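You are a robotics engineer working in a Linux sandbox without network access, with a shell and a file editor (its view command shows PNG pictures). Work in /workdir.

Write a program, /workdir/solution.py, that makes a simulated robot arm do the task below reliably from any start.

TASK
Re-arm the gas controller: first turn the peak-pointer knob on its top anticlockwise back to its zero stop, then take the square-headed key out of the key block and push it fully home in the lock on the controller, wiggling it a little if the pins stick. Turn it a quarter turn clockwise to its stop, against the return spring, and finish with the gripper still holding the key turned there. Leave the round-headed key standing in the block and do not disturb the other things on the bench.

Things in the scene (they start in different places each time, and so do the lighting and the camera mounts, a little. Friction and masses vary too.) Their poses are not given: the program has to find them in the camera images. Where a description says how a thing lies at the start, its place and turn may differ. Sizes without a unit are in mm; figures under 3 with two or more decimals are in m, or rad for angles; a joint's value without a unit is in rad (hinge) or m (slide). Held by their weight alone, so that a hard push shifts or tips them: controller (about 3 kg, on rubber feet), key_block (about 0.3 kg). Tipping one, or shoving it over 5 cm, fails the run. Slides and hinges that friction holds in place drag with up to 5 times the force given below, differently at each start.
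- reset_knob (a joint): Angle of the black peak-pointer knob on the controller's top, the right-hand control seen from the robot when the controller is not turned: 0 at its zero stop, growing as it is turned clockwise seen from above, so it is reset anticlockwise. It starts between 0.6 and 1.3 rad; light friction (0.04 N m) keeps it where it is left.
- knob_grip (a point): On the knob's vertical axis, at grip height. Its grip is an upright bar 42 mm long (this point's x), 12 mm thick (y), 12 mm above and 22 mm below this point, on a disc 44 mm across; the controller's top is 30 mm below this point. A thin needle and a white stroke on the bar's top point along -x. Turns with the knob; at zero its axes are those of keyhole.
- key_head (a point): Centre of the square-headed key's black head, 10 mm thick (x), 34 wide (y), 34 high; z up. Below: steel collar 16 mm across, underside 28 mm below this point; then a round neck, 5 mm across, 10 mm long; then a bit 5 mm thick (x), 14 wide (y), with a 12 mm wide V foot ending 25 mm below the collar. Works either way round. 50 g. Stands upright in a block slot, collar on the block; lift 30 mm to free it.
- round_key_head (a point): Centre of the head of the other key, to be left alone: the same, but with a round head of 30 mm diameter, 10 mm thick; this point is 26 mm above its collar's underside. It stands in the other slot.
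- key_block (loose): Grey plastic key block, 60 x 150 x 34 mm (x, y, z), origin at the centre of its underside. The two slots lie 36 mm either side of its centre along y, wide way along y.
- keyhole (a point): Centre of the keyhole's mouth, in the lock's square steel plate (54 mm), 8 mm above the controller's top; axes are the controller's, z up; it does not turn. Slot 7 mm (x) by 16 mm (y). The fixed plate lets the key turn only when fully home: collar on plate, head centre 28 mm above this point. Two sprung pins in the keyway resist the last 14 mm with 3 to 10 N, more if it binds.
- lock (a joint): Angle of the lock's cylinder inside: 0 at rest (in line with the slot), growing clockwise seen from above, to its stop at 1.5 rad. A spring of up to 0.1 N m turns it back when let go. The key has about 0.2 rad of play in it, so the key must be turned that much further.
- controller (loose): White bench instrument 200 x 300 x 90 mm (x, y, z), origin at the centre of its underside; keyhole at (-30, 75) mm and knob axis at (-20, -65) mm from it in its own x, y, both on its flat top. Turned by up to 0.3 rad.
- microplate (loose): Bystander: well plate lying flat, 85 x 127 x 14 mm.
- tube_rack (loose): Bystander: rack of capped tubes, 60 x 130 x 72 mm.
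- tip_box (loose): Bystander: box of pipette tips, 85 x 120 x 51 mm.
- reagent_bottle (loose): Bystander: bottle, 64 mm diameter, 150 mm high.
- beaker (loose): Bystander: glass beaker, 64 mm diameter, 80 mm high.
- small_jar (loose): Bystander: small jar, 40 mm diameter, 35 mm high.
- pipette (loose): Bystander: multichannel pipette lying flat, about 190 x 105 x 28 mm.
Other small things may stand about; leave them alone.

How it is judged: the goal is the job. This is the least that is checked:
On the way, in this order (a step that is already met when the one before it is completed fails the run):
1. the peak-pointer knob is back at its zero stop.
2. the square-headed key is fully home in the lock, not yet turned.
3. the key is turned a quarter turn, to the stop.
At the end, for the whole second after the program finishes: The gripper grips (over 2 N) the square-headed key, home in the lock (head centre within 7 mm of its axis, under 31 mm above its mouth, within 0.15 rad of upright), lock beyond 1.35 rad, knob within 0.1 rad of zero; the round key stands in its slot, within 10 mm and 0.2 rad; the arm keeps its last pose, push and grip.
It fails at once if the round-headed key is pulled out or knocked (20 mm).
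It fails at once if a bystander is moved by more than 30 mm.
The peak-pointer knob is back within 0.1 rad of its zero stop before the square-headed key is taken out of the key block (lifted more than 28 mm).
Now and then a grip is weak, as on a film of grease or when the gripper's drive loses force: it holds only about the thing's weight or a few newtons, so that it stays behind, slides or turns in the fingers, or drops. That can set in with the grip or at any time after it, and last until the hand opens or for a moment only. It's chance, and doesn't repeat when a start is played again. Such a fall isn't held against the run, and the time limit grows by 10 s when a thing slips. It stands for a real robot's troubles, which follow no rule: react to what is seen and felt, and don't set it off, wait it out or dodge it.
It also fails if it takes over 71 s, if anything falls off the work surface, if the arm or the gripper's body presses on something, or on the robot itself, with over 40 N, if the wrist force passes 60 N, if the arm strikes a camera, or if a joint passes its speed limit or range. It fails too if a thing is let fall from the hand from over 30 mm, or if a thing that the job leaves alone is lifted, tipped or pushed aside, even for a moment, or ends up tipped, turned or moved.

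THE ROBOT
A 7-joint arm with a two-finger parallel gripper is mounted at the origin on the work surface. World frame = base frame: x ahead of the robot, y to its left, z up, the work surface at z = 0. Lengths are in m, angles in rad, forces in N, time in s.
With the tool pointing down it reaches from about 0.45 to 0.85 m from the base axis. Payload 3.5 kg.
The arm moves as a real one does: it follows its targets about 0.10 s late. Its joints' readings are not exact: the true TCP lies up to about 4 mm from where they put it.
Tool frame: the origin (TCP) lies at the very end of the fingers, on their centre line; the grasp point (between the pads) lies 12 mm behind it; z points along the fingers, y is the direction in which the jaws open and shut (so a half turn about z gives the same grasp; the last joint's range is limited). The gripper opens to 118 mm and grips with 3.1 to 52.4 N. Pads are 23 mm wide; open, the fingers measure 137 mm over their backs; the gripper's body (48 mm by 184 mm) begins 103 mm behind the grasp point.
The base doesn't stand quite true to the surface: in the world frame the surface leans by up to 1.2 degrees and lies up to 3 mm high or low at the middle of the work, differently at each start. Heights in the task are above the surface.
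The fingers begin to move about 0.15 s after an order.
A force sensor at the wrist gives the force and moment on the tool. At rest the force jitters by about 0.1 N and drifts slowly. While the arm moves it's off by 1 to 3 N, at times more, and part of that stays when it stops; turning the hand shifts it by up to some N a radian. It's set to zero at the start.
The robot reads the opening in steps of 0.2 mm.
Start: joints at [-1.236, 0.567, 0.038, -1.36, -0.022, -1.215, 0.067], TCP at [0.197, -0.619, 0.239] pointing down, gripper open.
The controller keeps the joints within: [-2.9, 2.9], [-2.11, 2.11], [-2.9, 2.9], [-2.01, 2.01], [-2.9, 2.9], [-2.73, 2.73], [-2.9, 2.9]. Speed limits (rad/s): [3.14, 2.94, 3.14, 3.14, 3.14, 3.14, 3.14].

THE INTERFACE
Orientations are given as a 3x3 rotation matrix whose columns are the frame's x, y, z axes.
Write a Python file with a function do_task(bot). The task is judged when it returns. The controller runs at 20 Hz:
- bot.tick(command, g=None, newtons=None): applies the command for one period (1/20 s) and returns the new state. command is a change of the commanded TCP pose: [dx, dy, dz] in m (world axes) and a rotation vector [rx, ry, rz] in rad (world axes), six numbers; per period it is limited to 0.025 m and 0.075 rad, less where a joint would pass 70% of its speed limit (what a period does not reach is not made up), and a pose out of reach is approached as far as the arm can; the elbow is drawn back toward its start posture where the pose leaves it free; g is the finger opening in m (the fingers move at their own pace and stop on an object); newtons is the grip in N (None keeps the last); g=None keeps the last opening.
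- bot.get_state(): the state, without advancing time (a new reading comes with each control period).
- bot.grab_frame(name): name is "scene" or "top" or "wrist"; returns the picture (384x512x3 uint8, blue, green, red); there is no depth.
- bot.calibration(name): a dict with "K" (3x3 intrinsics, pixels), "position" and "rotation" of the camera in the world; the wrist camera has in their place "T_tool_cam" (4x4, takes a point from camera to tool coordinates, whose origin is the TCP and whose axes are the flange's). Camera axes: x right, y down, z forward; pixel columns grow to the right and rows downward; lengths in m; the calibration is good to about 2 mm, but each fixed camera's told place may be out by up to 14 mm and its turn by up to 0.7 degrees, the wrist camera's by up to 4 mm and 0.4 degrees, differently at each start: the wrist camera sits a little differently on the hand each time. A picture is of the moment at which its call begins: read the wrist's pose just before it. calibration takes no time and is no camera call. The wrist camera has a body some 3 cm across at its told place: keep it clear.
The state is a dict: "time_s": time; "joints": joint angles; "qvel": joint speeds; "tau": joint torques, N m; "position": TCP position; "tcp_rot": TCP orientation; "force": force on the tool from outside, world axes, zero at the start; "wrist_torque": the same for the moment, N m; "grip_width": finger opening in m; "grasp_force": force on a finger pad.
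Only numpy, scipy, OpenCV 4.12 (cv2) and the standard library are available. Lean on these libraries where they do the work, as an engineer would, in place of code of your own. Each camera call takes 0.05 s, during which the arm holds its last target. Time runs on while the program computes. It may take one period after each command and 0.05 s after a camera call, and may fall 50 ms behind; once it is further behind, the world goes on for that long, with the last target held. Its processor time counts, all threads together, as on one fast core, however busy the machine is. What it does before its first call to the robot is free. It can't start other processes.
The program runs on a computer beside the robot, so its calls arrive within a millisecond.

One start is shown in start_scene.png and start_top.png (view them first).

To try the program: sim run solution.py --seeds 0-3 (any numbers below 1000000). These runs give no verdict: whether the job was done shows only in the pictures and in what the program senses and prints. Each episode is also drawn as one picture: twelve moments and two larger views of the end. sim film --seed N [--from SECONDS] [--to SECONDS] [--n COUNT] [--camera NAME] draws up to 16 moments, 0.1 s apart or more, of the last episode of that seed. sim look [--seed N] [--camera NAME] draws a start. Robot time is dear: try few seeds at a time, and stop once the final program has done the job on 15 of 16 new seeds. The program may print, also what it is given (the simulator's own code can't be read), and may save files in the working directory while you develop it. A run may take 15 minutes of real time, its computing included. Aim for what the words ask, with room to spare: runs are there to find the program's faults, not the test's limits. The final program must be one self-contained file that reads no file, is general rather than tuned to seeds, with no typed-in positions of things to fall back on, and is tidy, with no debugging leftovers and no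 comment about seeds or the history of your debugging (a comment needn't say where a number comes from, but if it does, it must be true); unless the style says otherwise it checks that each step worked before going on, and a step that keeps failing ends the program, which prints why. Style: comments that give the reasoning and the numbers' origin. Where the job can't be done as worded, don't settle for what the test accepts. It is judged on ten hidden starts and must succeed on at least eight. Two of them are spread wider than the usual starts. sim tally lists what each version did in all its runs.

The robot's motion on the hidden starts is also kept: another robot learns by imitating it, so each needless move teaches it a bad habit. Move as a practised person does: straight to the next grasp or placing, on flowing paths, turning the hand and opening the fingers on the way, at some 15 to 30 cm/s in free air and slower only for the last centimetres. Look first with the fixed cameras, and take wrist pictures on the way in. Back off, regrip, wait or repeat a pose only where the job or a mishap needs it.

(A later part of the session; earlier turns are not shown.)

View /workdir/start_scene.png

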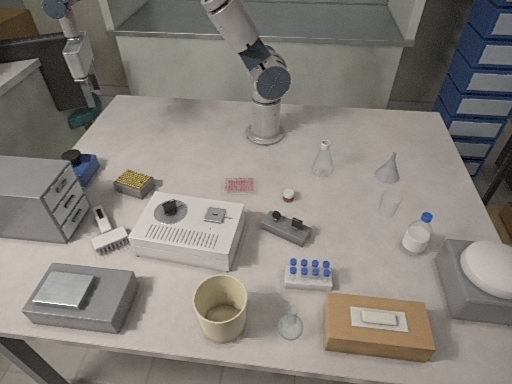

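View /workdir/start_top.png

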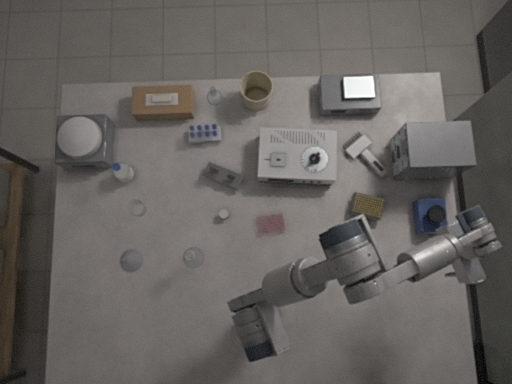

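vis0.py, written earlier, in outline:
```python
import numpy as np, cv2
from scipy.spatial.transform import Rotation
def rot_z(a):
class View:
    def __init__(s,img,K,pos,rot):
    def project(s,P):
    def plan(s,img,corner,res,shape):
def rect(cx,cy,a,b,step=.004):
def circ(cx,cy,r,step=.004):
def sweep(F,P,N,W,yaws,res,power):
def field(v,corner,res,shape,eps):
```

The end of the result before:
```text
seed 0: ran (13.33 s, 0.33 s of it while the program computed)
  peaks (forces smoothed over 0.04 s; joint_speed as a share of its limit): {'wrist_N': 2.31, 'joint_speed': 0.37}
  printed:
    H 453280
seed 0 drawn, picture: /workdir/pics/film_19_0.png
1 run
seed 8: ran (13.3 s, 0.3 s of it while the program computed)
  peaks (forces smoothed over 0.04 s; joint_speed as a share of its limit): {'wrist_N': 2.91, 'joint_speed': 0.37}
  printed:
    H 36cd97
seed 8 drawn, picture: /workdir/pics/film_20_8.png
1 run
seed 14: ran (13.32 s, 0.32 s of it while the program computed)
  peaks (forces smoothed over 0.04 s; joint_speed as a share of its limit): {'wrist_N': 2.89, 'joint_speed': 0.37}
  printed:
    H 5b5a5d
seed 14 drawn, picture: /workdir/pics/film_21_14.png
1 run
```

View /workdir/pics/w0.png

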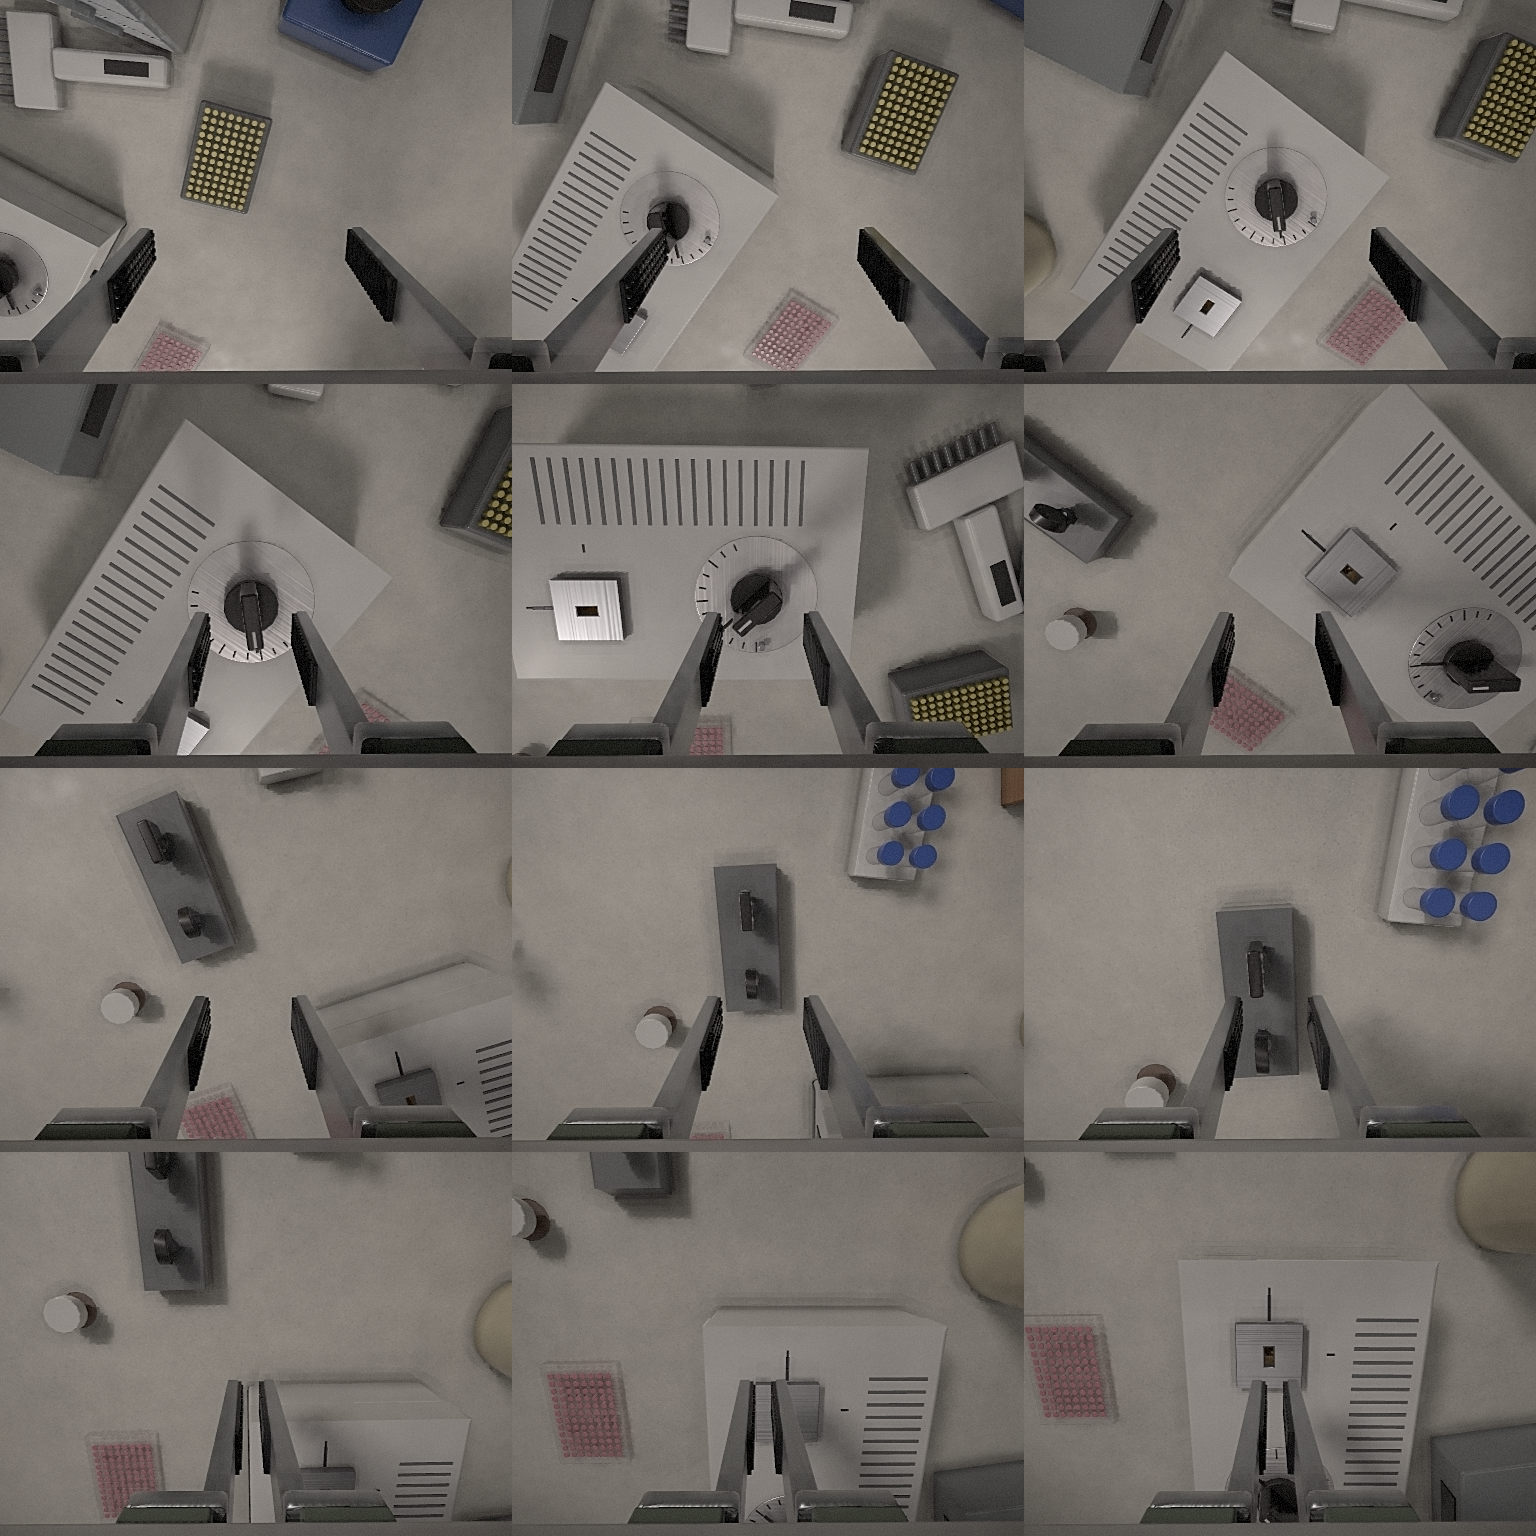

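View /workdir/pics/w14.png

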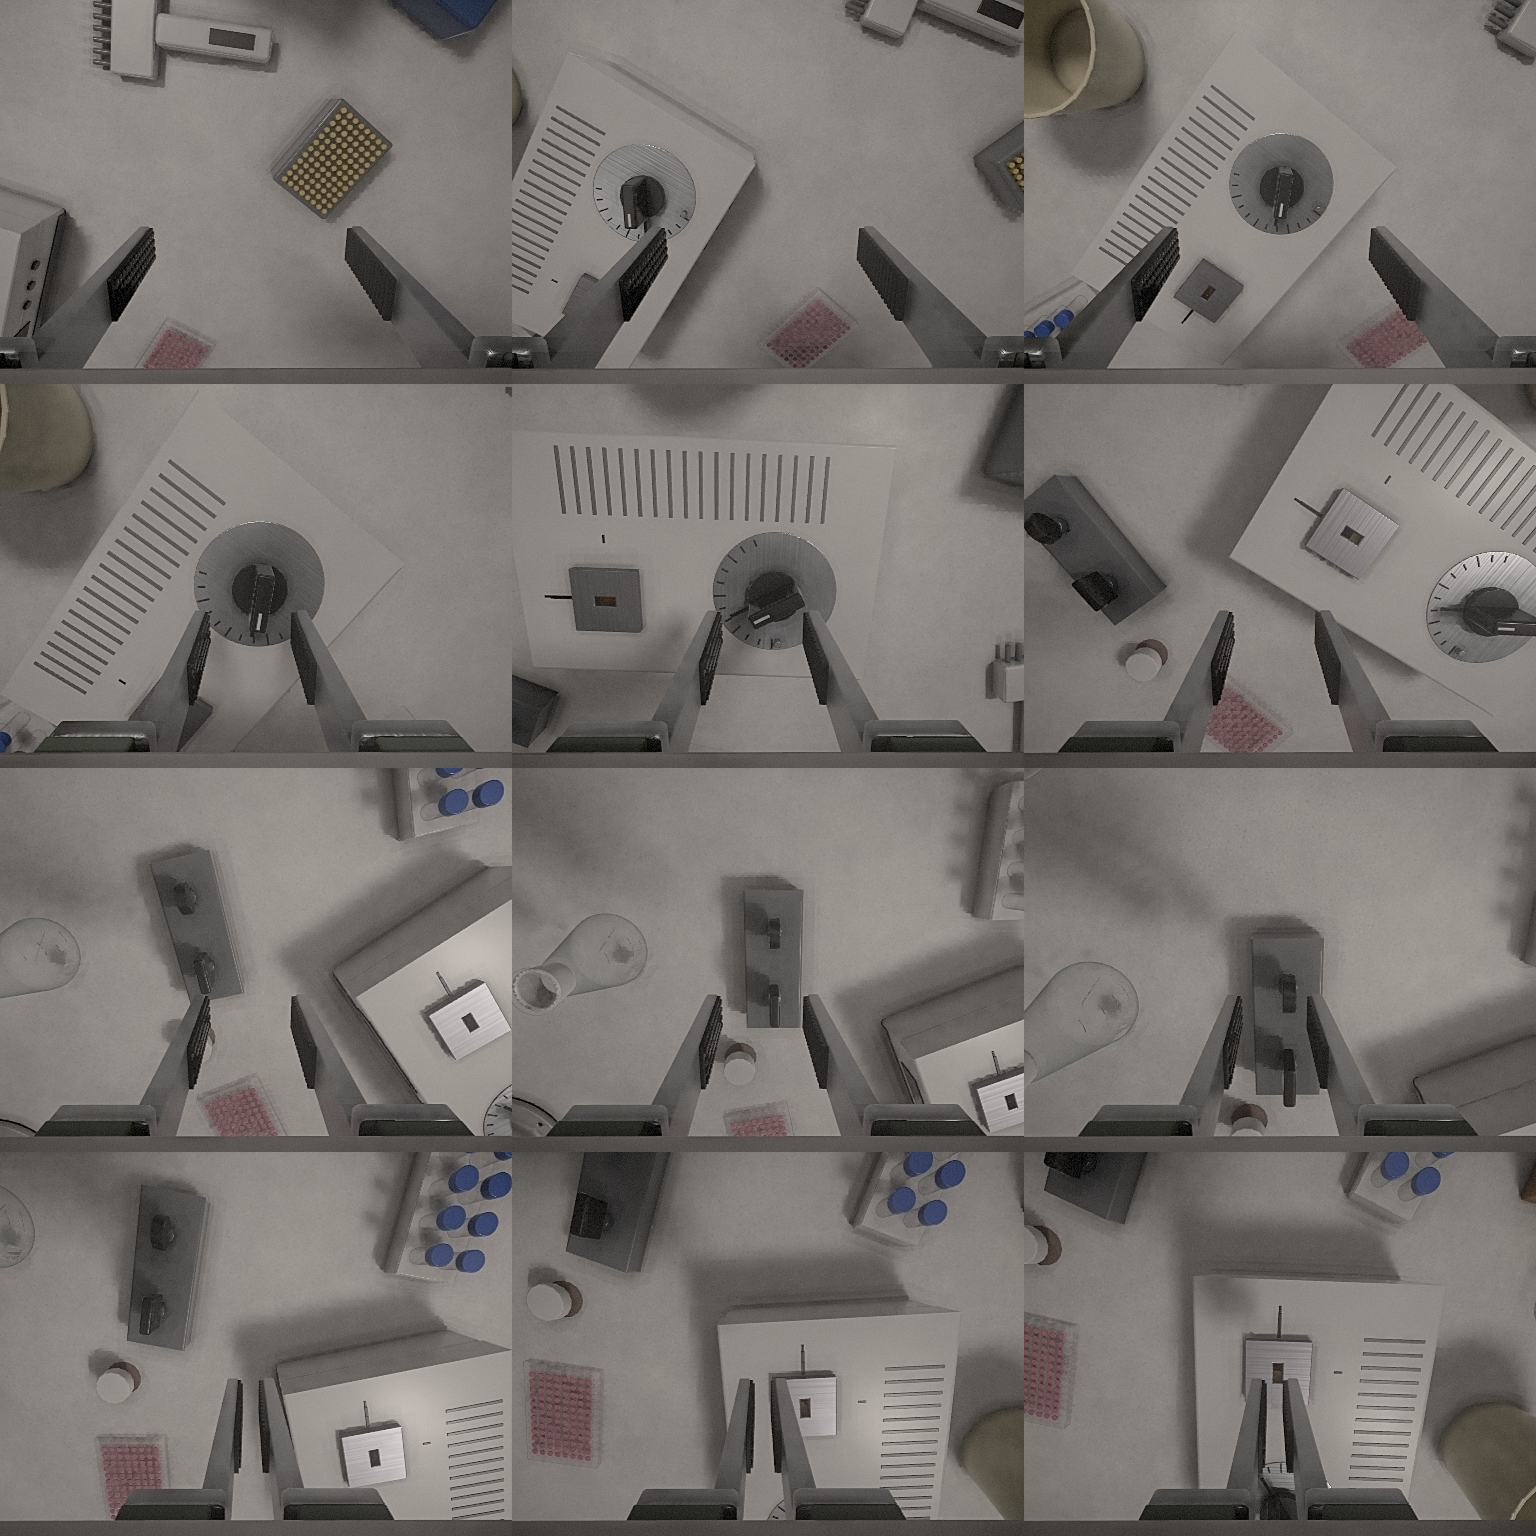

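```bash
cd /workdir; cat > m1.py <<'E'
from vis0 import *
import pickle
from scipy.optimize import least_squares
np.set_printoptions(precision=2,suppress=True,linewidth=200)
def measure(grey,uv,n,pol,r):
    t=np.arange(-r-1,r+1.01,.5)
    xy=(uv[:,None]+t[None,:,None]*n[:,None]).astype('f4')
    g=cv2.remap(grey,xy[...,0],xy[...,1],cv2.INTER_CUBIC,borderMode=cv2.BORDER_REPLICATE)
    d=g[:,2:]-g[:,:-2];t=t[1:-1];d=np.where(pol[:,None]==0,abs(d),d*pol[:,None])
    pk=(d[:,1:-1]>=d[:,2:])&(d[:,1:-1]>d[:,:-2])
    k=(pk*d[:,1:-1]*np.exp(-.5*(t[1:-1]/r)**2)).argmax(1)+1;i=np.arange(len(k))
    a,b,c=d[i,k-1],d[i,k],d[i,k+1]
    return t[k]+.25*np.clip((c-a)/np.maximum(2*b-a-c,1e-6),-1,1),b*pk[i,k-1]
def normals(v,P,T):
    uv=v.project(P);t=v.project(P+1e-4*T)-uv;t/=np.linalg.norm(t,axis=1)[:,None];return uv,np.c_[t[:,1],-t[:,0]]
def segs(L):
    P=[];T=[];I=[]
    for i,(a,b,n) in enumerate(L):
        a=np.array(a,float);b=np.array(b,float);u=np.linspace(0,1,n+2)[1:-1,None]
        P.append(a+u*(b-a));T.append(0*u+(b-a)/np.linalg.norm(b-a));I+=[i]*n
    return np.vstack(P)/1000,np.vstack(T),np.array(I)
def draw(img,uvs,sc=3):
    im=cv2.resize((255*(img/255.)**.7).astype('u1'),None,fx=sc,fy=sc,interpolation=cv2.INTER_CUBIC)
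    for uv,col in zip(uvs,[(0,0,255),(0,255,0),(255,128,0)]):
        for p in uv: cv2.circle(im,tuple(np.clip(np.rint((p+.5)*sc-.5),-9999,9999).astype(int)),1,col,-1)
    return im
if __name__=='__main__':
    names='a z0 L t b t2 t3 b2 zb d1l d2l d1r d2r an'.split()
    q0=np.array([11.5,0,51,2.5,12.5,8,9.5,12.5,115,0,0,0,0,11.5]);qs=np.array([.3,.3,5,1,1,2,.5,2,5,.3,.5,.3,.5,1])
    def model(q,w):
        a,z0,L,t,b,t2,t3,b2,zb,d1l,d2l,d1r,d2r,an=q;S=[]
        for s,d1,d2 in((-1,d1l,d2l),(1,d1r,d2r)):
            for A,B,n in[((a,d1,z0),(-a,d1,z0),14),((-a,d2,z0),(-a,d2,-L),24),((-a,.3,-L),(-a,t-.3,-L),2),((-a,t,-L),(a,t,-L),12),((an,t,-L),(an,t,z0),16),((b,t,0),(b,t2,0),4),((b,t2,0),(b,t3,-75),24),((-b2,t,-54),(-b2,t,-64),8)]:
                S.append(((A[0],s*(w*500+A[1]),A[2]),(B[0],s*(w*500+B[1]),B[2]),n))
        S.append(((24,-w*250,-zb),(24,w*250,-zb),16));return segs(S)
    F=[]
    for s in range(16):
        d=pickle.load(open(f'data/s{s}.pkl','rb'));F.append((s,d['s']['grip_width'],d['wrist']))
    for s in(0,8,14):
        for i,f in enumerate(pickle.load(open(f'data/w{s}.pkl','rb'))['fr']):
            if i in(1,6,8,11):F.append((s,f[1]['grip_width'],f[2]))
    K=d['cwrist']['K'];T0=d['cwrist']['T_tool_cam']
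    V=[View(f[2],K,None,None) for f in F];G=[cv2.GaussianBlur(v.grey,(0,0),.7) for v in V];nq=len(q0)
    def setv(x,i):
        c=x[nq+6*F[i][0]:][:6];V[i].pos=T0[:3,3]+c[:3]/1000;V[i].rot=Rotation.from_rotvec(c[3:]/1000).as_matrix()@T0[:3,:3];return V[i]
    x=np.r_[q0,np.zeros(96)]
    for r in(10,8,5,3,2,2):
        M=[]
        for i,f in enumerate(F):
            P,T,I=model(x[:nq],f[1]);uv,n=normals(setv(x,i),P,T);o,st=measure(G[i],uv,n,0*I,r);M.append((uv+o[:,None]*n,n,np.minimum(st/8,1)*(st>3)*((I<16)|(r<6))))
        def res(x):
            cache={}
            for f in F:
                if f[1] not in cache: cache[f[1]]=model(x[:nq],f[1])[0]
            R=np.concatenate([((setv(x,i).project(cache[f[1]])-M[i][0])*M[i][1]).sum(1)*M[i][2] for i,f in enumerate(F)])
            s=r/5;R=np.sign(R)*s*np.sqrt(np.log1p((R/s)**2))
            return np.r_[R/.5,(x[:nq]-q0)/qs,x[nq:]/np.tile([2,2,2,3,3,3],16)]
        x=least_squares(res,x,max_nfev=12).x
    print(dict(zip(names,x[:nq].round(2))));print(x[nq:].reshape(-1,6))
    R=res(x)[:len(I)*len(F)].reshape(len(F),-1)*.5
    print(np.array([[np.median(r[I==k]) for k in range(17)] for r in R]))
    cv2.imwrite('pics/a.png',np.vstack([draw(F[i][2],[setv(x,i).project(model(x[:nq],F[i][1])[0])])[640:] for i in(0,5,18)]))
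E
python3 m1.py
```

View /workdir/pics/a.png

```text
{'a': np.float64(10.94), 'z0': np.float64(-1.48), 'L': np.float64(53.45), 't': np.float64(-0.53), 'b': np.float64(9.67), 't2': np.float64(8.98), 't3': np.float64(10.7), 'b2': np.float64(9.82), 'zb': np.float64(114.19), 'd1l': np.float64(0.25), 'd2l': np.float64(0.32), 'd1r': np.float64(-0.16), 'd2r': np.float64(-0.32), 'an': np.float64(12.77)}
[[-0.02 -2.85  1.31 -4.1   1.36 -0.28]
 [-0.43  1.78  1.2  -0.63  0.21  1.47]
 [ 0.92 -0.89 -0.11  5.13 -0.12 -2.42]
 [-2.17 -1.24  2.34 -1.86  0.09  0.46]
 [-2.66 -0.61 -2.59  0.21 -0.23  3.87]
 [-4.46 -1.63 -0.77  2.28 -2.19 -2.01]
 [-1.89 -1.79  3.39  0.47  0.65  2.6 ]
 [-1.99  0.4   1.33  1.16  1.77  2.42]
 [-1.03  0.58  1.16  3.75  0.13 -4.32]
 [-1.65 -2.18  1.38  3.02 -2.91 -0.45]
 [ 0.44  1.71 -1.1  -1.18 -1.24  2.49]
 [ 1.09 -1.29 -0.76  6.52  0.01 -1.72]
 [-3.12 -0.46  3.24 -0.6  -0.23  0.84]
 [-1.56 -2.38  2.48  4.15 -2.76 -0.52]
 [ 0.09 -2.39  1.2  -2.08 -2.75 -2.2 ]
 [-2.95  2.17  2.7  -2.18  3.89 -1.73]]
[[ 0.38  0.12 -0.05 -0.18 -0.21 -0.31 -0.28  0.21  0.01 -0.01 -0.03 -0.   -0.18 -0.38 -0.09  0.59  0.  ]
 [-0.04  0.11 -0.72 -0.13 -0.03 -0.23 -0.16  0.21  0.1   0.1  -0.22 -0.02  0.37  0.08 -0.06  0.56  0.  ]
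 [ 0.02  0.03  0.04  0.4  -0.11 -0.14 -0.2   0.11 -0.03  0.03 -0.1   0.08  0.13  0.15  0.01  0.51  0.  ]
 [ 0.02  0.07 -0.33  0.18 -0.05 -0.13 -0.16  0.23  0.07  0.05  0.05  0.43 -0.11 -0.37 -0.14  0.51  0.  ]
 [ 0.08  0.15 -0.33 -0.46  0.13 -0.13 -0.14  0.23 -0.02  0.05  0.12  0.   -0.01  0.07 -0.13  0.51  0.  ]
 [-0.09  0.05  0.    0.    0.23  0.12  0.01  0.18 -0.01  0.07  0.32  0.12 -0.3  -0.   -0.17  0.54  0.  ]
 [-0.    0.13 -0.11  0.   -0.02 -0.16 -0.18  0.05 -0.01  0.11 -0.04  0.   -0.04  0.04 -0.1   0.59  0.  ]
 [ 0.02  0.12 -0.21 -0.01  0.17  0.02 -0.12  0.27  0.03  0.04  0.01  0.08 -0.09 -0.41 -0.12  0.56  0.  ]
 [ 0.12  0.06 -0.3  -0.07 -0.11 -0.22 -0.17  0.17 -0.06  0.13 -0.3   0.   -0.08 -0.24  0.02  0.59  0.  ]
 [ 0.28  0.06  0.01  0.42 -0.09 -0.28 -0.13  0.12 -0.03  0.14 -0.43  0.    0.16 -0.12 -0.05  0.61  0.  ]
 [-0.1   0.18 -0.07 -0.14 -0.05 -0.09 -0.22  0.13  0.06 -0.01 -0.14  0.    0.14  0.11 -0.01  0.52  0.  ]
 [-0.    0.02 -0.06  0.2  -0.06 -0.25 -0.27  0.07 -0.03  0.03 -0.01  0.    0.09 -0.19  0.01  0.5   0.  ]
 [-0.21  0.13 -0.09  0.    0.14  0.11 -0.07  0.12 -0.01  0.15  0.17  0.15 -0.05  0.08 -0.18  0.59  0.  ]
 [-0.09 -0.02  0.    0.07 -0.09 -0.12 -0.23  0.14  0.    0.13 -0.19  0.    0.05 -0.03 -0.1   0.59  0.  ]
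 [ 0.3   0.18 -0.57  0.45 -0.03 -0.28 -0.21  0.22  0.13  0.21 -0.16  0.   -0.07  0.06 -0.13  0.61  0.  ]
 [ 0.08  0.05 -0.39  0.    0.3  -0.22  0.05  0.09  0.03  0.15 -0.34  0.04  0.29 -0.46 -0.09  0.56  0.  ]
 [ 0.32  0.13 -0.32  0.14 -0.22 -0.3  -0.14  0.21  0.03 -0.01 -0.03  0.   -0.13  0.07 -0.07  0.59  0.  ]
 [ 0.1  -0.08  0.18  0.03  0.49 -0.29 -0.04  0.52 -0.04 -0.17 -0.18 -0.23 -0.51  0.09  0.04  0.08  0.  ]
 [ 0.12 -0.07  0.37  0.21  0.43 -0.24  0.05  0.51  0.04 -0.13  0.49 -0.24 -0.28 -0.11  0.06  0.06  0.  ]
 [-0.33 -0.47 -0.2  -0.14 -0.08 -0.22  0.06  0.53  0.06 -0.23 -0.25 -0.27 -0.53 -0.2   0.01 -0.48  0.  ]
 [ 0.07  0.02 -0.71  0.1  -0.13 -0.19 -0.11  0.2  -0.01  0.33 -0.22  0.    0.01  0.16 -0.13  0.61  0.  ]
 [-0.01 -0.14 -0.2   0.49 -0.24 -0.02  0.02  0.47  0.07 -0.01 -0.54 -0.04 -0.01 -0.   -0.02  0.09  0.  ]
 [-0.01 -0.11 -0.41  0.49 -0.22 -0.09 -0.    0.48 -0.07 -0.07 -0.56 -0.32 -0.36 -0.02 -0.08  0.01  0.  ]
 [-0.49 -0.52 -0.15 -0.04  0.36 -0.24 -0.03  0.4   0.27 -0.32  0.19 -0.25 -0.43 -0.23 -0.1  -0.5   0.  ]
 [ 0.17  0.07 -0.04  0.37 -0.26 -0.28 -0.23  0.24  0.1   0.21 -0.1  -0.02 -0.1   0.06 -0.11  0.61  0.  ]
 [ 0.07 -0.21  0.37  0.36 -0.49 -0.24  0.06  0.55  0.08 -0.06 -0.26 -0.3  -0.29 -0.18 -0.08  0.19  0.  ]
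 [ 0.07 -0.11  0.63  0.38 -0.47 -0.22 -0.02  0.58 -0.01 -0.09 -0.27  0.   -0.37 -0.04  0.06  0.16  0.  ]
 [-0.41 -0.48  0.61 -0.17  0.16 -0.18  0.11  0.54 -0.04 -0.25 -0.01 -0.36 -0.33 -0.42 -0.33 -0.44  0.  ]]
```

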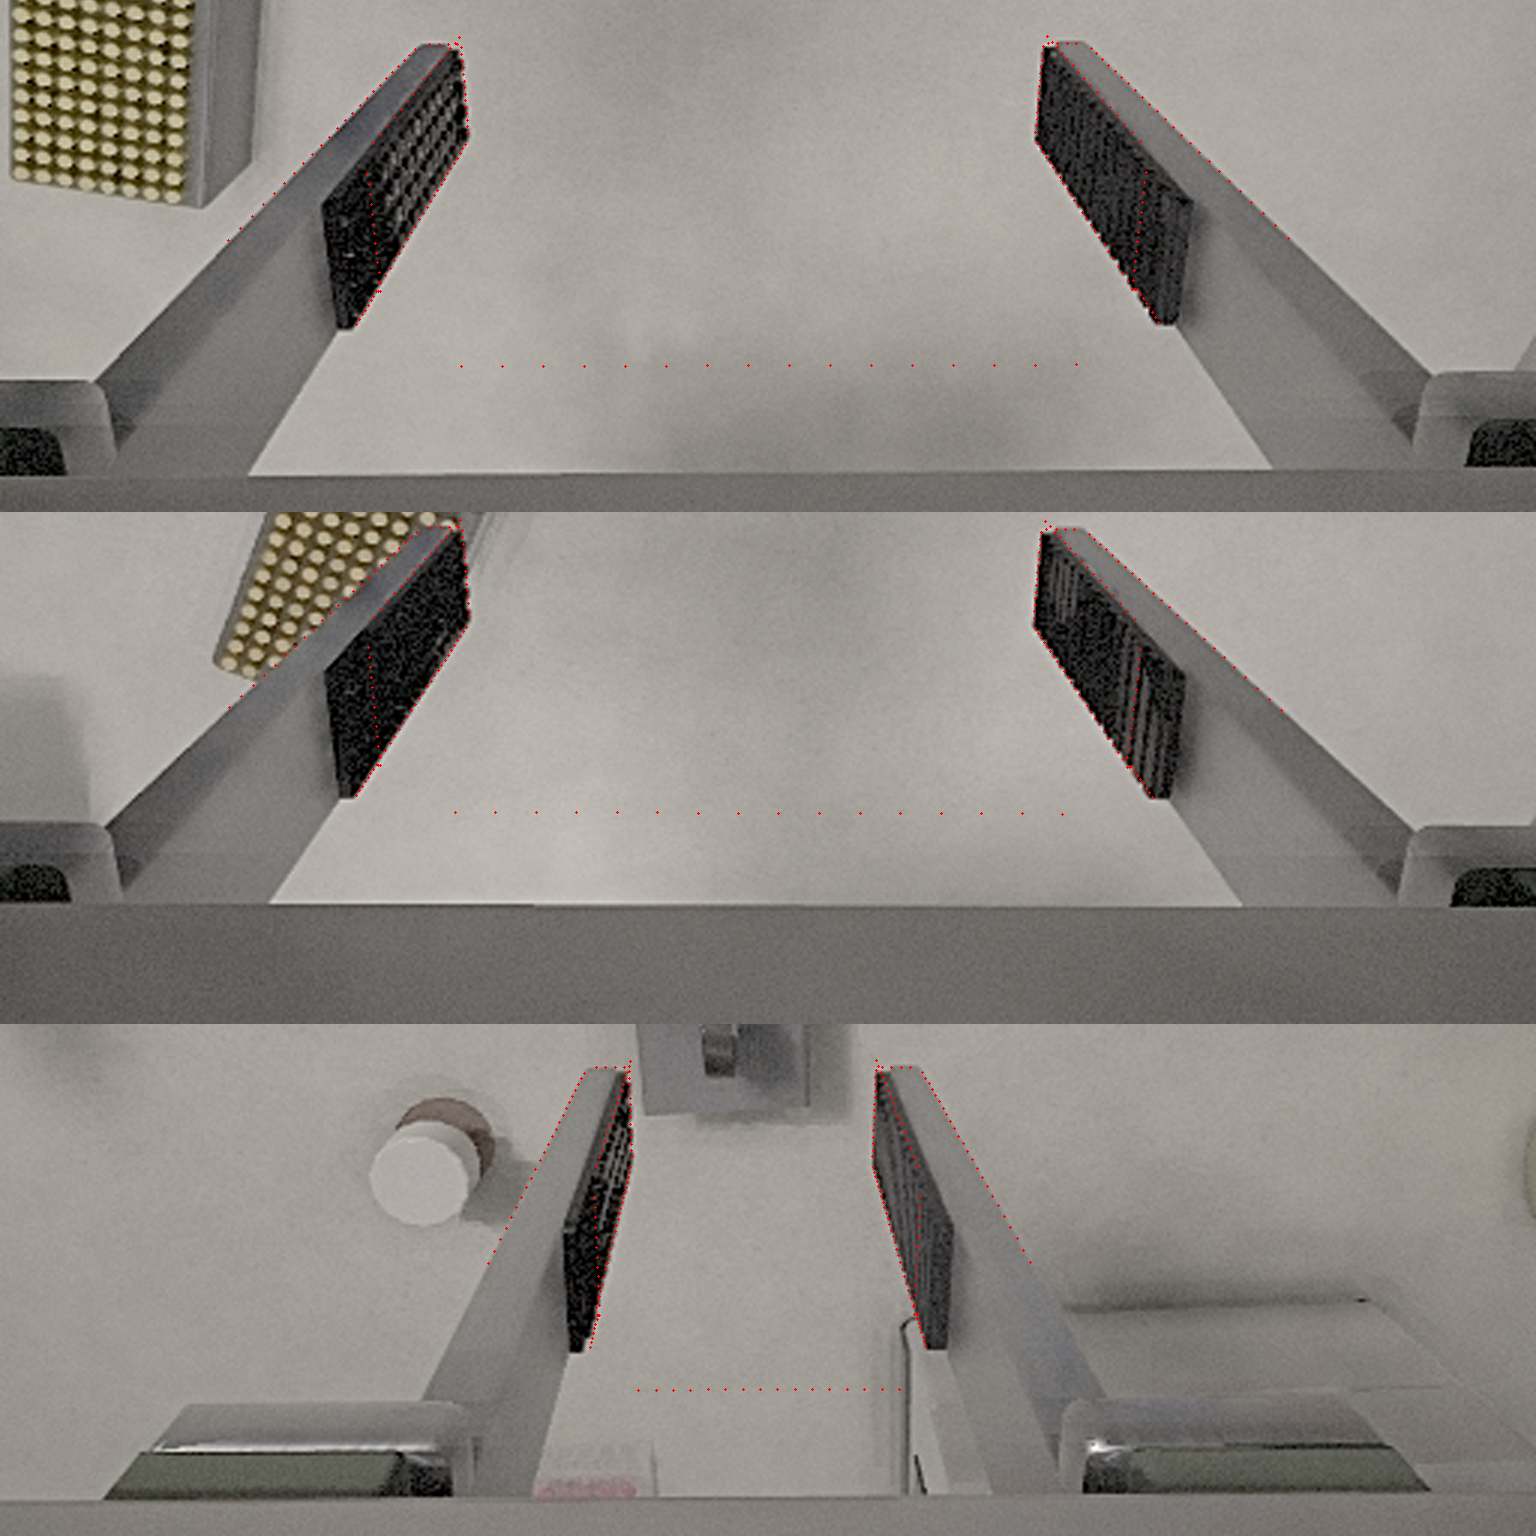

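```bash
cd /workdir; python3 - <<'E'
s=open('m1.py').read()
a=s.index("    names=");b=s.index("    F=[]")
s=s[:a]+'''    names='a a2 z0 L t b b3 t2 t3 b2 b4 zb dl dr'.split()
    q0=np.array([11,13,-1,64,2.5,12,15,8,10,14,15,126,0,0]);qs=np.array([1,2,.5,5,1,1,2,2,3,2,2,5,.3,.3])
    def model(q,w):
        a,a2,z0,L,t,b,b3,t2,t3,b2,b4,zb,dl,dr=q;S=[]
        for s,d in((-1,dl),(1,dr)):
            for A,B,n in[((a,d,z0),(-a,d,z0),14),((-a,d,z0),(-a2,d,-L),24),((-a2,.3,-L),(-a2,t-.3,-L),2),((-a2,t,-L),(a2,t,-L),12),((a2,t,-L),(a,t,z0),16),((b,t,0),(b,t2,0),4),((b,t2,0),(b3,t3,-85),24),((-b2,t,-70),(-b4,t,-80),8)]:
                S.append(((A[0],s*(w*500+A[1]),A[2]),(B[0],s*(w*500+B[1]),B[2]),n)[:2][::-s]+(n,))
        S.append(((24,-w*200,-zb),(24,w*200,-zb),16));return segs(S)
'''+s[b:].replace("0*I,r)","0*I+1,r if r!=5 else 7)").replace("(10,8,5,3,2,2)","(10,8,5,5,3,2,2)")
open('m1.py','w').write(s)
E
python3 m1.py
```

View /workdir/pics/a.png

```text
{'a': np.float64(10.01), 'a2': np.float64(10.14), 'z0': np.float64(-1.33), 'L': np.float64(61.7), 't': np.float64(2.76), 'b': np.float64(9.44), 'b3': np.float64(12.92), 't2': np.float64(12.19), 't3': np.float64(9.77), 'b2': np.float64(10.72), 'b4': np.float64(10.73), 'zb': np.float64(124.16), 'dl': np.float64(0.29), 'dr': np.float64(-0.22)}
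[[ 0.9  -2.87  1.77 -4.76  1.49  0.27]
 [ 0.32  1.63  1.32 -1.24  0.91  0.76]
 [ 1.87 -1.4   0.17  2.69 -0.26 -3.44]
 [-1.41 -1.45  2.33 -2.74  1.03 -0.36]
 [-1.88 -1.01 -2.32 -1.2   0.44  2.18]
 [-3.61 -2.06 -0.76  1.02 -1.86 -4.04]
 [-1.16 -2.22  3.48 -1.06  1.65  0.93]
 [-1.25  0.48  1.4   1.32  2.79  2.37]
 [-0.24  0.53  1.52  3.67  1.18 -5.12]
 [-0.64 -2.45  2.08  1.39 -3.61 -0.86]
 [ 1.24  1.18 -1.14 -2.99 -0.53  0.35]
 [ 2.   -1.57 -0.66  5.09  0.3  -2.06]
 [-2.47 -1.15  3.08 -2.25  1.55 -2.93]
 [-0.57 -2.68  2.75  3.14 -3.12 -1.81]
 [ 0.69 -2.27  1.41 -1.94 -0.23 -1.45]
 [-1.26  2.63  3.58 -0.45 -1.69 -0.38]]
[[ 0.03  0.21 -0.36 -0.11  0.04 -0.04 -0.14 -0.03  0.01 -0.13  0.14  0.09  0.13  0.    0.    0.1   0.  ]
 [-0.2   0.1  -0.37 -0.04 -0.   -0.28  0.   -0.1  -0.   -0.2   0.18  0.05 -0.18  0.    0.   -0.03 -0.01]
 [-0.28  0.2  -0.25 -0.01  0.04 -0.16 -0.06 -0.12  0.1  -0.14  0.05  0.06 -0.01  0.    0.    0.25 -0.02]
 [-0.03  0.1  -0.19  0.02 -0.06 -0.13 -0.06 -0.1   0.07 -0.12  0.24  0.    0.12  0.    0.    0.19 -0.  ]
 [-0.23  0.17 -0.41  0.03  0.14 -0.14  0.    0.01  0.05 -0.11  0.39  0.07  0.    0.    0.    0.18  0.05]
 [-0.02  0.15 -0.38  0.12  0.06  0.05  0.   -0.05  0.12 -0.13  0.33  0.04  0.14  0.    0.04  0.19  0.01]
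 [-0.15  0.23 -0.46 -0.01  0.01 -0.16 -0.05 -0.17  0.07 -0.22 -0.1  -0.   -0.09  0.06  0.    0.01 -0.05]
 [-0.11  0.09 -0.39 -0.01  0.2  -0.08  0.07 -0.01  0.12 -0.08  0.09  0.08  0.04  0.08  0.    0.08 -0.02]
 [-0.21  0.09 -0.44  0.04 -0.13 -0.02  0.   -0.24  0.09 -0.12  0.17  0.08  0.04  0.    0.05 -0.07 -0.01]
 [-0.25  0.12 -0.26  0.01 -0.   -0.1   0.   -0.09  0.03 -0.27  0.23 -0.02 -0.21  0.    0.   -0.06  0.  ]
 [-0.09  0.17 -0.33  0.04 -0.   -0.02  0.   -0.11  0.07 -0.2   0.04  0.04  0.05  0.    0.    0.03 -0.04]
 [-0.21  0.15 -0.41  0.02  0.05  0.    0.   -0.05  0.18 -0.08  0.28  0.02  0.05  0.    0.    0.   -0.02]
 [-0.09  0.16 -0.34  0.04  0.09 -0.01  0.06 -0.14  0.04 -0.23 -0.04 -0.05  0.    0.12  0.    0.05  0.  ]
 [-0.17  0.09 -0.18  0.01 -0.    0.    0.   -0.02  0.07 -0.16 -0.06  0.03 -0.15  0.    0.   -0.05 -0.  ]
 [ 0.04  0.26 -0.36  0.01  0.12  0.    0.   -0.07 -0.06 -0.27 -0.04  0.01 -0.03  0.    0.    0.03  0.03]
 [-0.19  0.03 -0.12  0.09  0.09 -0.25  0.    0.22 -0.12 -0.15  0.51  0.04 -0.25  0.    0.    0.    0.06]
 [-0.04  0.23 -0.36 -0.15  0.01  0.    0.   -0.03 -0.01 -0.13  0.13  0.18  0.08  0.    0.    0.    0.01]
 [-0.26 -0.14 -0.22 -0.01  0.02  0.    0.    0.17  0.14  0.09  0.29 -0.05  0.19  0.    0.    0.26  0.07]
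 [-0.28 -0.11 -0.21  0.04 -0.04  0.    0.    0.19  0.07  0.01  0.24  0.    0.13  0.    0.    0.17 -0.07]
 [-0.4  -0.48 -0.33  0.11 -0.04 -0.03  0.    0.06  0.06  0.13  0.3   0.05  0.13  0.    0.    0.09  0.02]
 [-0.19  0.1  -0.56  0.   -0.21  0.    0.   -0.2   0.05 -0.34 -0.21 -0.05  0.03  0.    0.08 -0.05 -0.09]
 [-0.12 -0.13 -0.3  -0.11 -0.16  0.    0.    0.1   0.07  0.01  0.23 -0.04  0.08  0.    0.    0.15 -0.3 ]
 [-0.13 -0.16 -0.35  0.02 -0.11  0.    0.    0.11  0.15 -0.    0.24  0.09  0.07  0.    0.    0.13 -0.28]
 [-0.53 -0.54 -0.24 -0.29 -0.09  0.    0.    0.01 -0.15  0.24 -0.41  0.18  0.05  0.    0.    0.47  0.46]
 [-0.12  0.18 -0.38 -0.01 -0.07  0.    0.   -0.06 -0.04 -0.27 -0.02  0.1  -0.02  0.    0.    0.   -0.1 ]
 [-0.23 -0.21 -0.25  0.07 -0.15  0.    0.    0.1   0.03 -0.02  0.    0.01  0.07  0.    0.    0.18 -0.03]
 [-0.19 -0.04 -0.27  0.05 -0.17  0.    0.    0.12  0.08  0.03  0.02 -0.01  0.07  0.    0.    0.15  0.03]
 [-0.46 -0.5  -0.32 -0.09 -0.14  0.    0.    0.05  0.18  0.15 -0.02 -0.03 -0.04  0.   -0.15 -0.01  0.06]]
```

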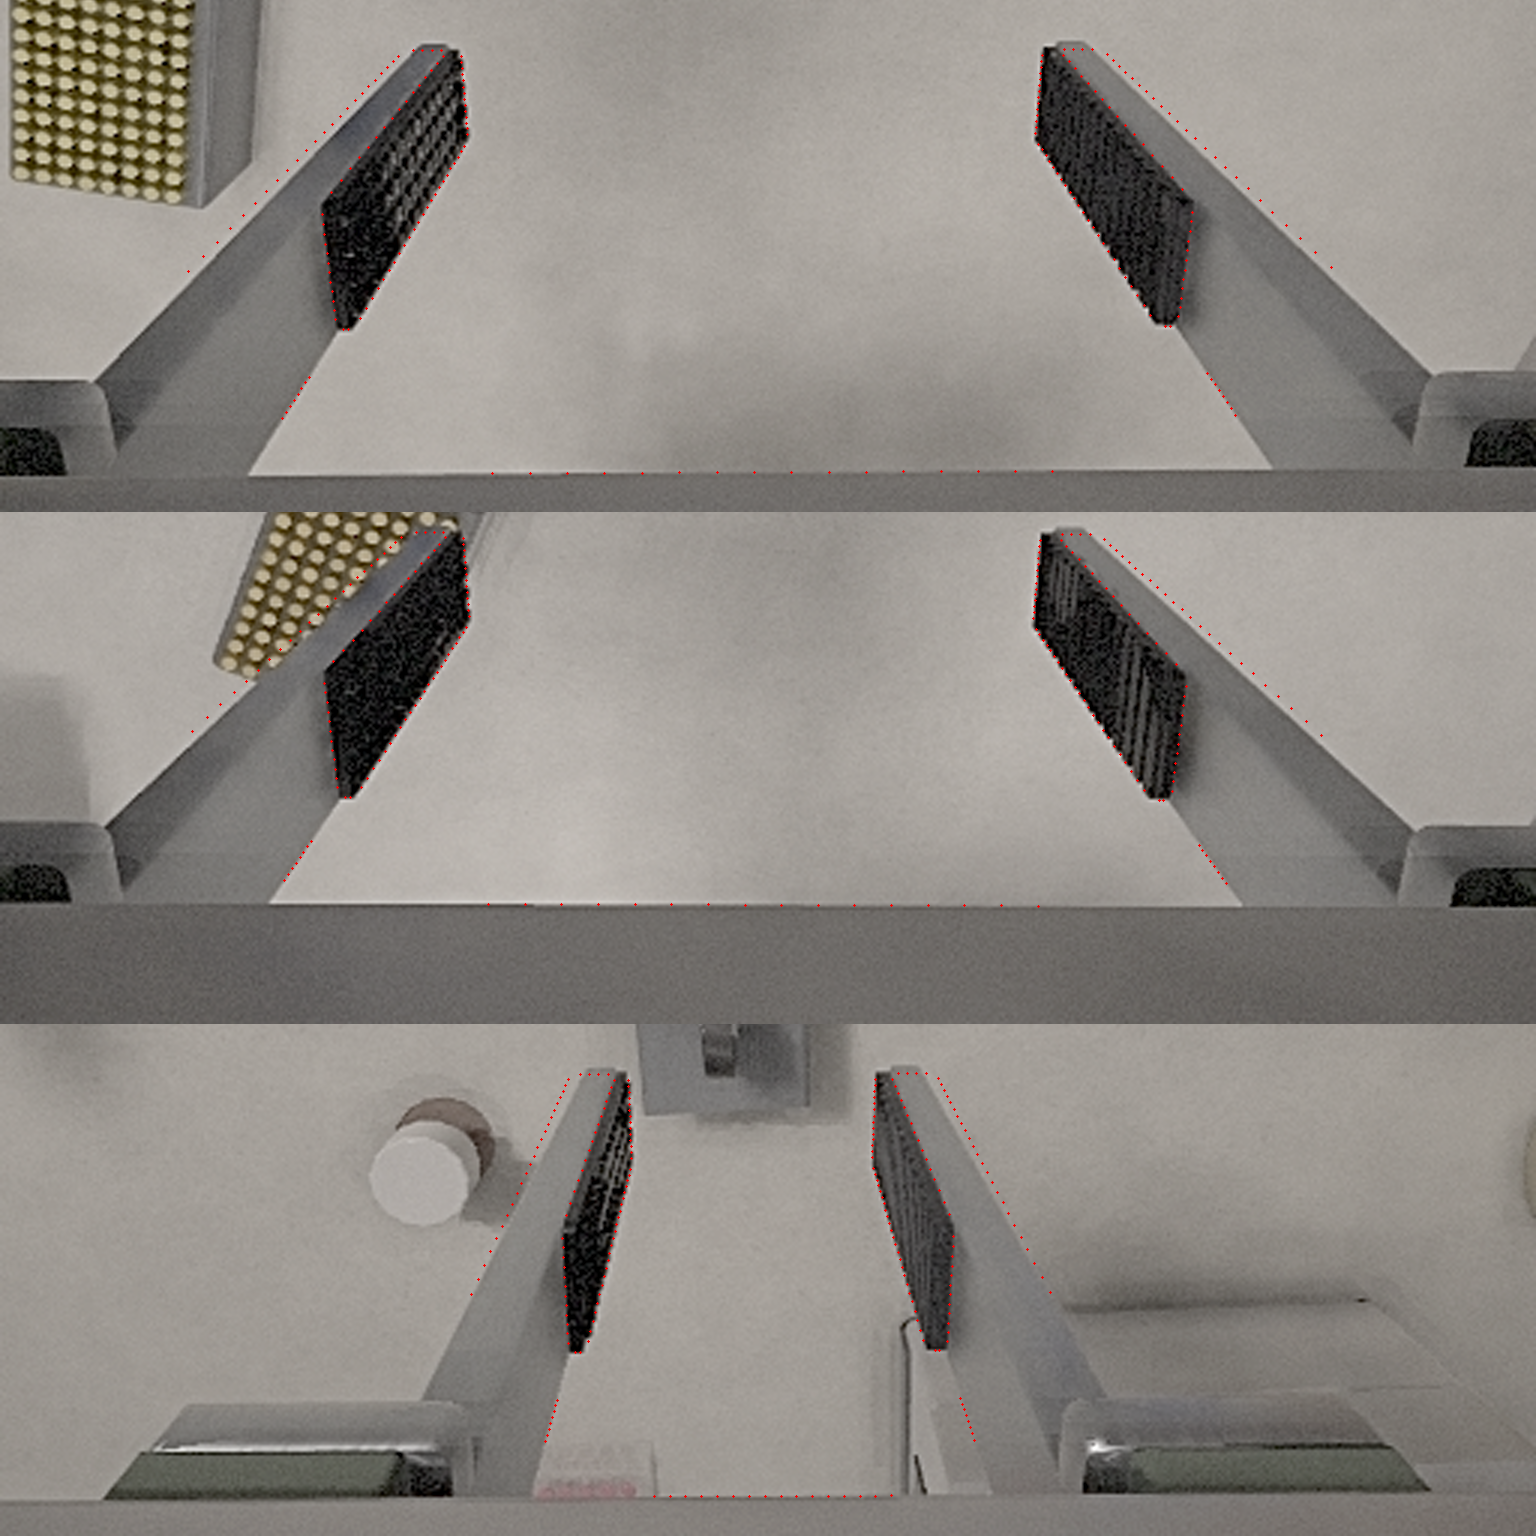

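```bash
cd /workdir; sed -i 's/((b,t,0),(b,t2,0),4),((b,t2,0),(b3,t3,-85),24),((-b2,t,-70),(-b4,t,-80),8)/((b,t2,b2),(b,t,b2),4),((b,t3,-85),(b,t2,b2),30),((-b,b4,-66),(-b,b4,-78),12)/; s/q0=np.array(\[11,13,-1,64,2.5,12,15,8,10,14,15,126,0,0\]);qs=np.array(\[1,2,.5,5,1,1,2,2,3,2,2,5,.3,.3\])/q0=np.array([10,10,-1,62,2.7,11.5,15,9,9,0,2.7,124,0,0]);qs=np.array([1,2,1,5,1,1,2,2,3,.1,2,5,.5,.5])/' m1.py; python3 m1.py

```

```text
{'a': np.float64(10.06), 'a2': np.float64(10.16), 'z0': np.float64(-2.26), 'L': np.float64(62.74), 't': np.float64(2.77), 'b': np.float64(10.62), 'b3': np.float64(15.0), 't2': np.float64(8.96), 't3': np.float64(10.92), 'b2': np.float64(0.01), 'b4': np.float64(2.77), 'zb': np.float64(125.04), 'dl': np.float64(0.39), 'dr': np.float64(-0.22)}
[[ 1.12 -2.76  0.79 -4.57  0.38  1.46]
 [ 0.52  1.86  0.29 -0.47  0.25  2.14]
 [ 2.08 -1.26 -0.82  3.36 -1.14 -2.77]
 [-1.23 -1.27  1.34 -2.16  0.25  0.81]
 [-1.7  -0.79 -3.32 -0.57 -0.35  3.72]
 [-3.46 -1.93 -1.75  1.35 -2.46 -2.91]
 [-0.96 -1.97  2.48 -0.25  0.9   2.46]
 [-1.07  0.72  0.41  2.03  2.    4.01]
 [ 0.02  0.61  0.53  3.86 -0.24 -4.12]
 [-0.41 -2.25  1.09  2.11 -4.6   0.34]
 [ 1.45  1.38 -2.16 -2.34 -1.31  1.6 ]
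 [ 2.16 -1.39 -1.67  5.73 -0.03 -1.02]
 [-2.25 -0.9   2.09 -1.48  0.31 -1.24]
 [-0.3  -2.45  1.76  3.95 -4.66 -0.47]
 [ 0.95 -2.2   0.44 -1.99 -1.69 -0.39]
 [-2.18  2.38  1.84 -2.08  4.76  0.02]]
[[-0.07  0.25 -0.15 -0.12 -0.1   0.09  0.11  0.07  0.04 -0.16  0.16  0.09  0.21 -0.19 -0.05 -0.1   0.02]
 [-0.25  0.18 -0.13 -0.02 -0.16  0.29  0.14  0.01  0.01 -0.15  0.3   0.   -0.13 -0.06 -0.02 -0.13 -0.01]
 [-0.24  0.22 -0.07 -0.04 -0.04 -0.01  0.13  0.    0.12 -0.09  0.18  0.07  0.03 -0.01  0.01  0.16 -0.  ]
 [-0.12  0.13  0.06  0.01 -0.16  0.17  0.1  -0.03  0.09 -0.1   0.3   0.01  0.16  0.   -0.07  0.04  0.02]
 [-0.26  0.2  -0.25  0.07  0.05  0.02  0.11  0.08  0.06 -0.15  0.39  0.08  0.09 -0.1  -0.09  0.04  0.03]
 [-0.14  0.18 -0.17  0.14 -0.    0.09  0.06 -0.    0.13 -0.1   0.36  0.08  0.2  -0.02 -0.08 -0.01  0.05]
 [-0.21  0.25 -0.32  0.02 -0.13  0.12  0.11 -0.05  0.09 -0.23 -0.03 -0.05 -0.09 -0.15 -0.05 -0.12 -0.05]
 [-0.13  0.18 -0.2  -0.02  0.08  0.11  0.09  0.05  0.14 -0.09  0.12  0.08  0.08 -0.11 -0.09 -0.01  0.01]
 [-0.21  0.1  -0.33 -0.04 -0.23  0.07  0.13 -0.12  0.11 -0.15  0.16  0.1   0.15 -0.08 -0.01 -0.14 -0.02]
 [-0.26  0.15 -0.03  0.02 -0.1   0.12  0.07 -0.06  0.04 -0.25  0.3  -0.02 -0.17  0.01 -0.05 -0.17  0.01]
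 [-0.17  0.2  -0.09  0.01 -0.14  0.04  0.16 -0.01  0.08 -0.16  0.13  0.03  0.02 -0.07 -0.02 -0.04 -0.04]
 [-0.26  0.21 -0.21  0.06 -0.11  0.16  0.19  0.03  0.17 -0.02  0.39  0.03  0.01  0.07 -0.   -0.04 -0.01]
 [-0.12  0.2  -0.14  0.01  0.02 -0.06  0.06 -0.06  0.05 -0.24 -0.08 -0.09  0.08 -0.12 -0.13 -0.13  0.  ]
 [-0.19  0.11 -0.03 -0.01 -0.06 -0.01  0.12 -0.03  0.06 -0.19 -0.08 -0.01 -0.1  -0.31 -0.05 -0.22 -0.02]
 [-0.01  0.28 -0.23 -0.03  0.05  0.01  0.01 -0.   -0.01 -0.3  -0.07  0.01  0.08 -0.16 -0.07 -0.21  0.  ]
 [-0.29 -0.01 -0.33 -0.16 -0.05  0.33 -0.03 -0.06  0.06 -0.24  0.15 -0.07 -0.12 -0.32  0.08  0.   -0.02]
 [-0.09  0.26 -0.15 -0.17 -0.13  0.07  0.06  0.05  0.02 -0.17  0.16  0.19  0.19 -0.18 -0.05  0.   -0.  ]
 [-0.35 -0.16 -0.04 -0.01  0.    0.21  0.04  0.24  0.14  0.08  0.36  0.01  0.19 -0.24 -0.03  0.11  0.07]
 [-0.36 -0.16 -0.03  0.08 -0.05  0.2   0.04  0.17  0.07  0.01  0.32  0.01  0.15 -0.24  0.02  0.07 -0.07]
 [-0.46 -0.53 -0.21  0.11 -0.02  0.28 -0.01  0.02  0.04  0.1   0.37  0.07  0.17 -0.12 -0.02  0.07  0.02]
 [-0.23  0.12 -0.51 -0.11 -0.3  -0.    0.08 -0.12  0.07 -0.37 -0.23 -0.03  0.14 -0.04 -0.14 -0.2  -0.09]
 [-0.17 -0.18 -0.18 -0.09 -0.19 -0.24 -0.02  0.07  0.05 -0.02  0.27  0.01  0.14  0.   -0.07  0.02 -0.32]
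 [-0.18 -0.18 -0.25 -0.01 -0.15 -0.22  0.    0.1   0.11 -0.04  0.28  0.13  0.13  0.24 -0.14  0.04 -0.3 ]
 [-0.55 -0.56 -0.11 -0.31 -0.09  0.41  0.01  0.07 -0.2   0.18 -0.35  0.23  0.12 -0.38 -0.13  0.4   0.46]
 [-0.15  0.19 -0.26 -0.08 -0.18  0.02  0.04 -0.02  0.01 -0.29 -0.06  0.09  0.08 -0.23 -0.04  0.   -0.09]
 [-0.28 -0.28 -0.12  0.07 -0.15  0.05 -0.02  0.    0.03 -0.02  0.03  0.03  0.13 -0.22 -0.    0.07 -0.02]
 [-0.28 -0.13 -0.16  0.01 -0.16  0.06 -0.01  0.14  0.09  0.04  0.04  0.01  0.1  -0.21 -0.03  0.07  0.  ]
 [-0.52 -0.54 -0.24 -0.09 -0.1   0.12 -0.05  0.05  0.18  0.11  0.05  0.    0.01  0.    0.    0.    0.06]]
```

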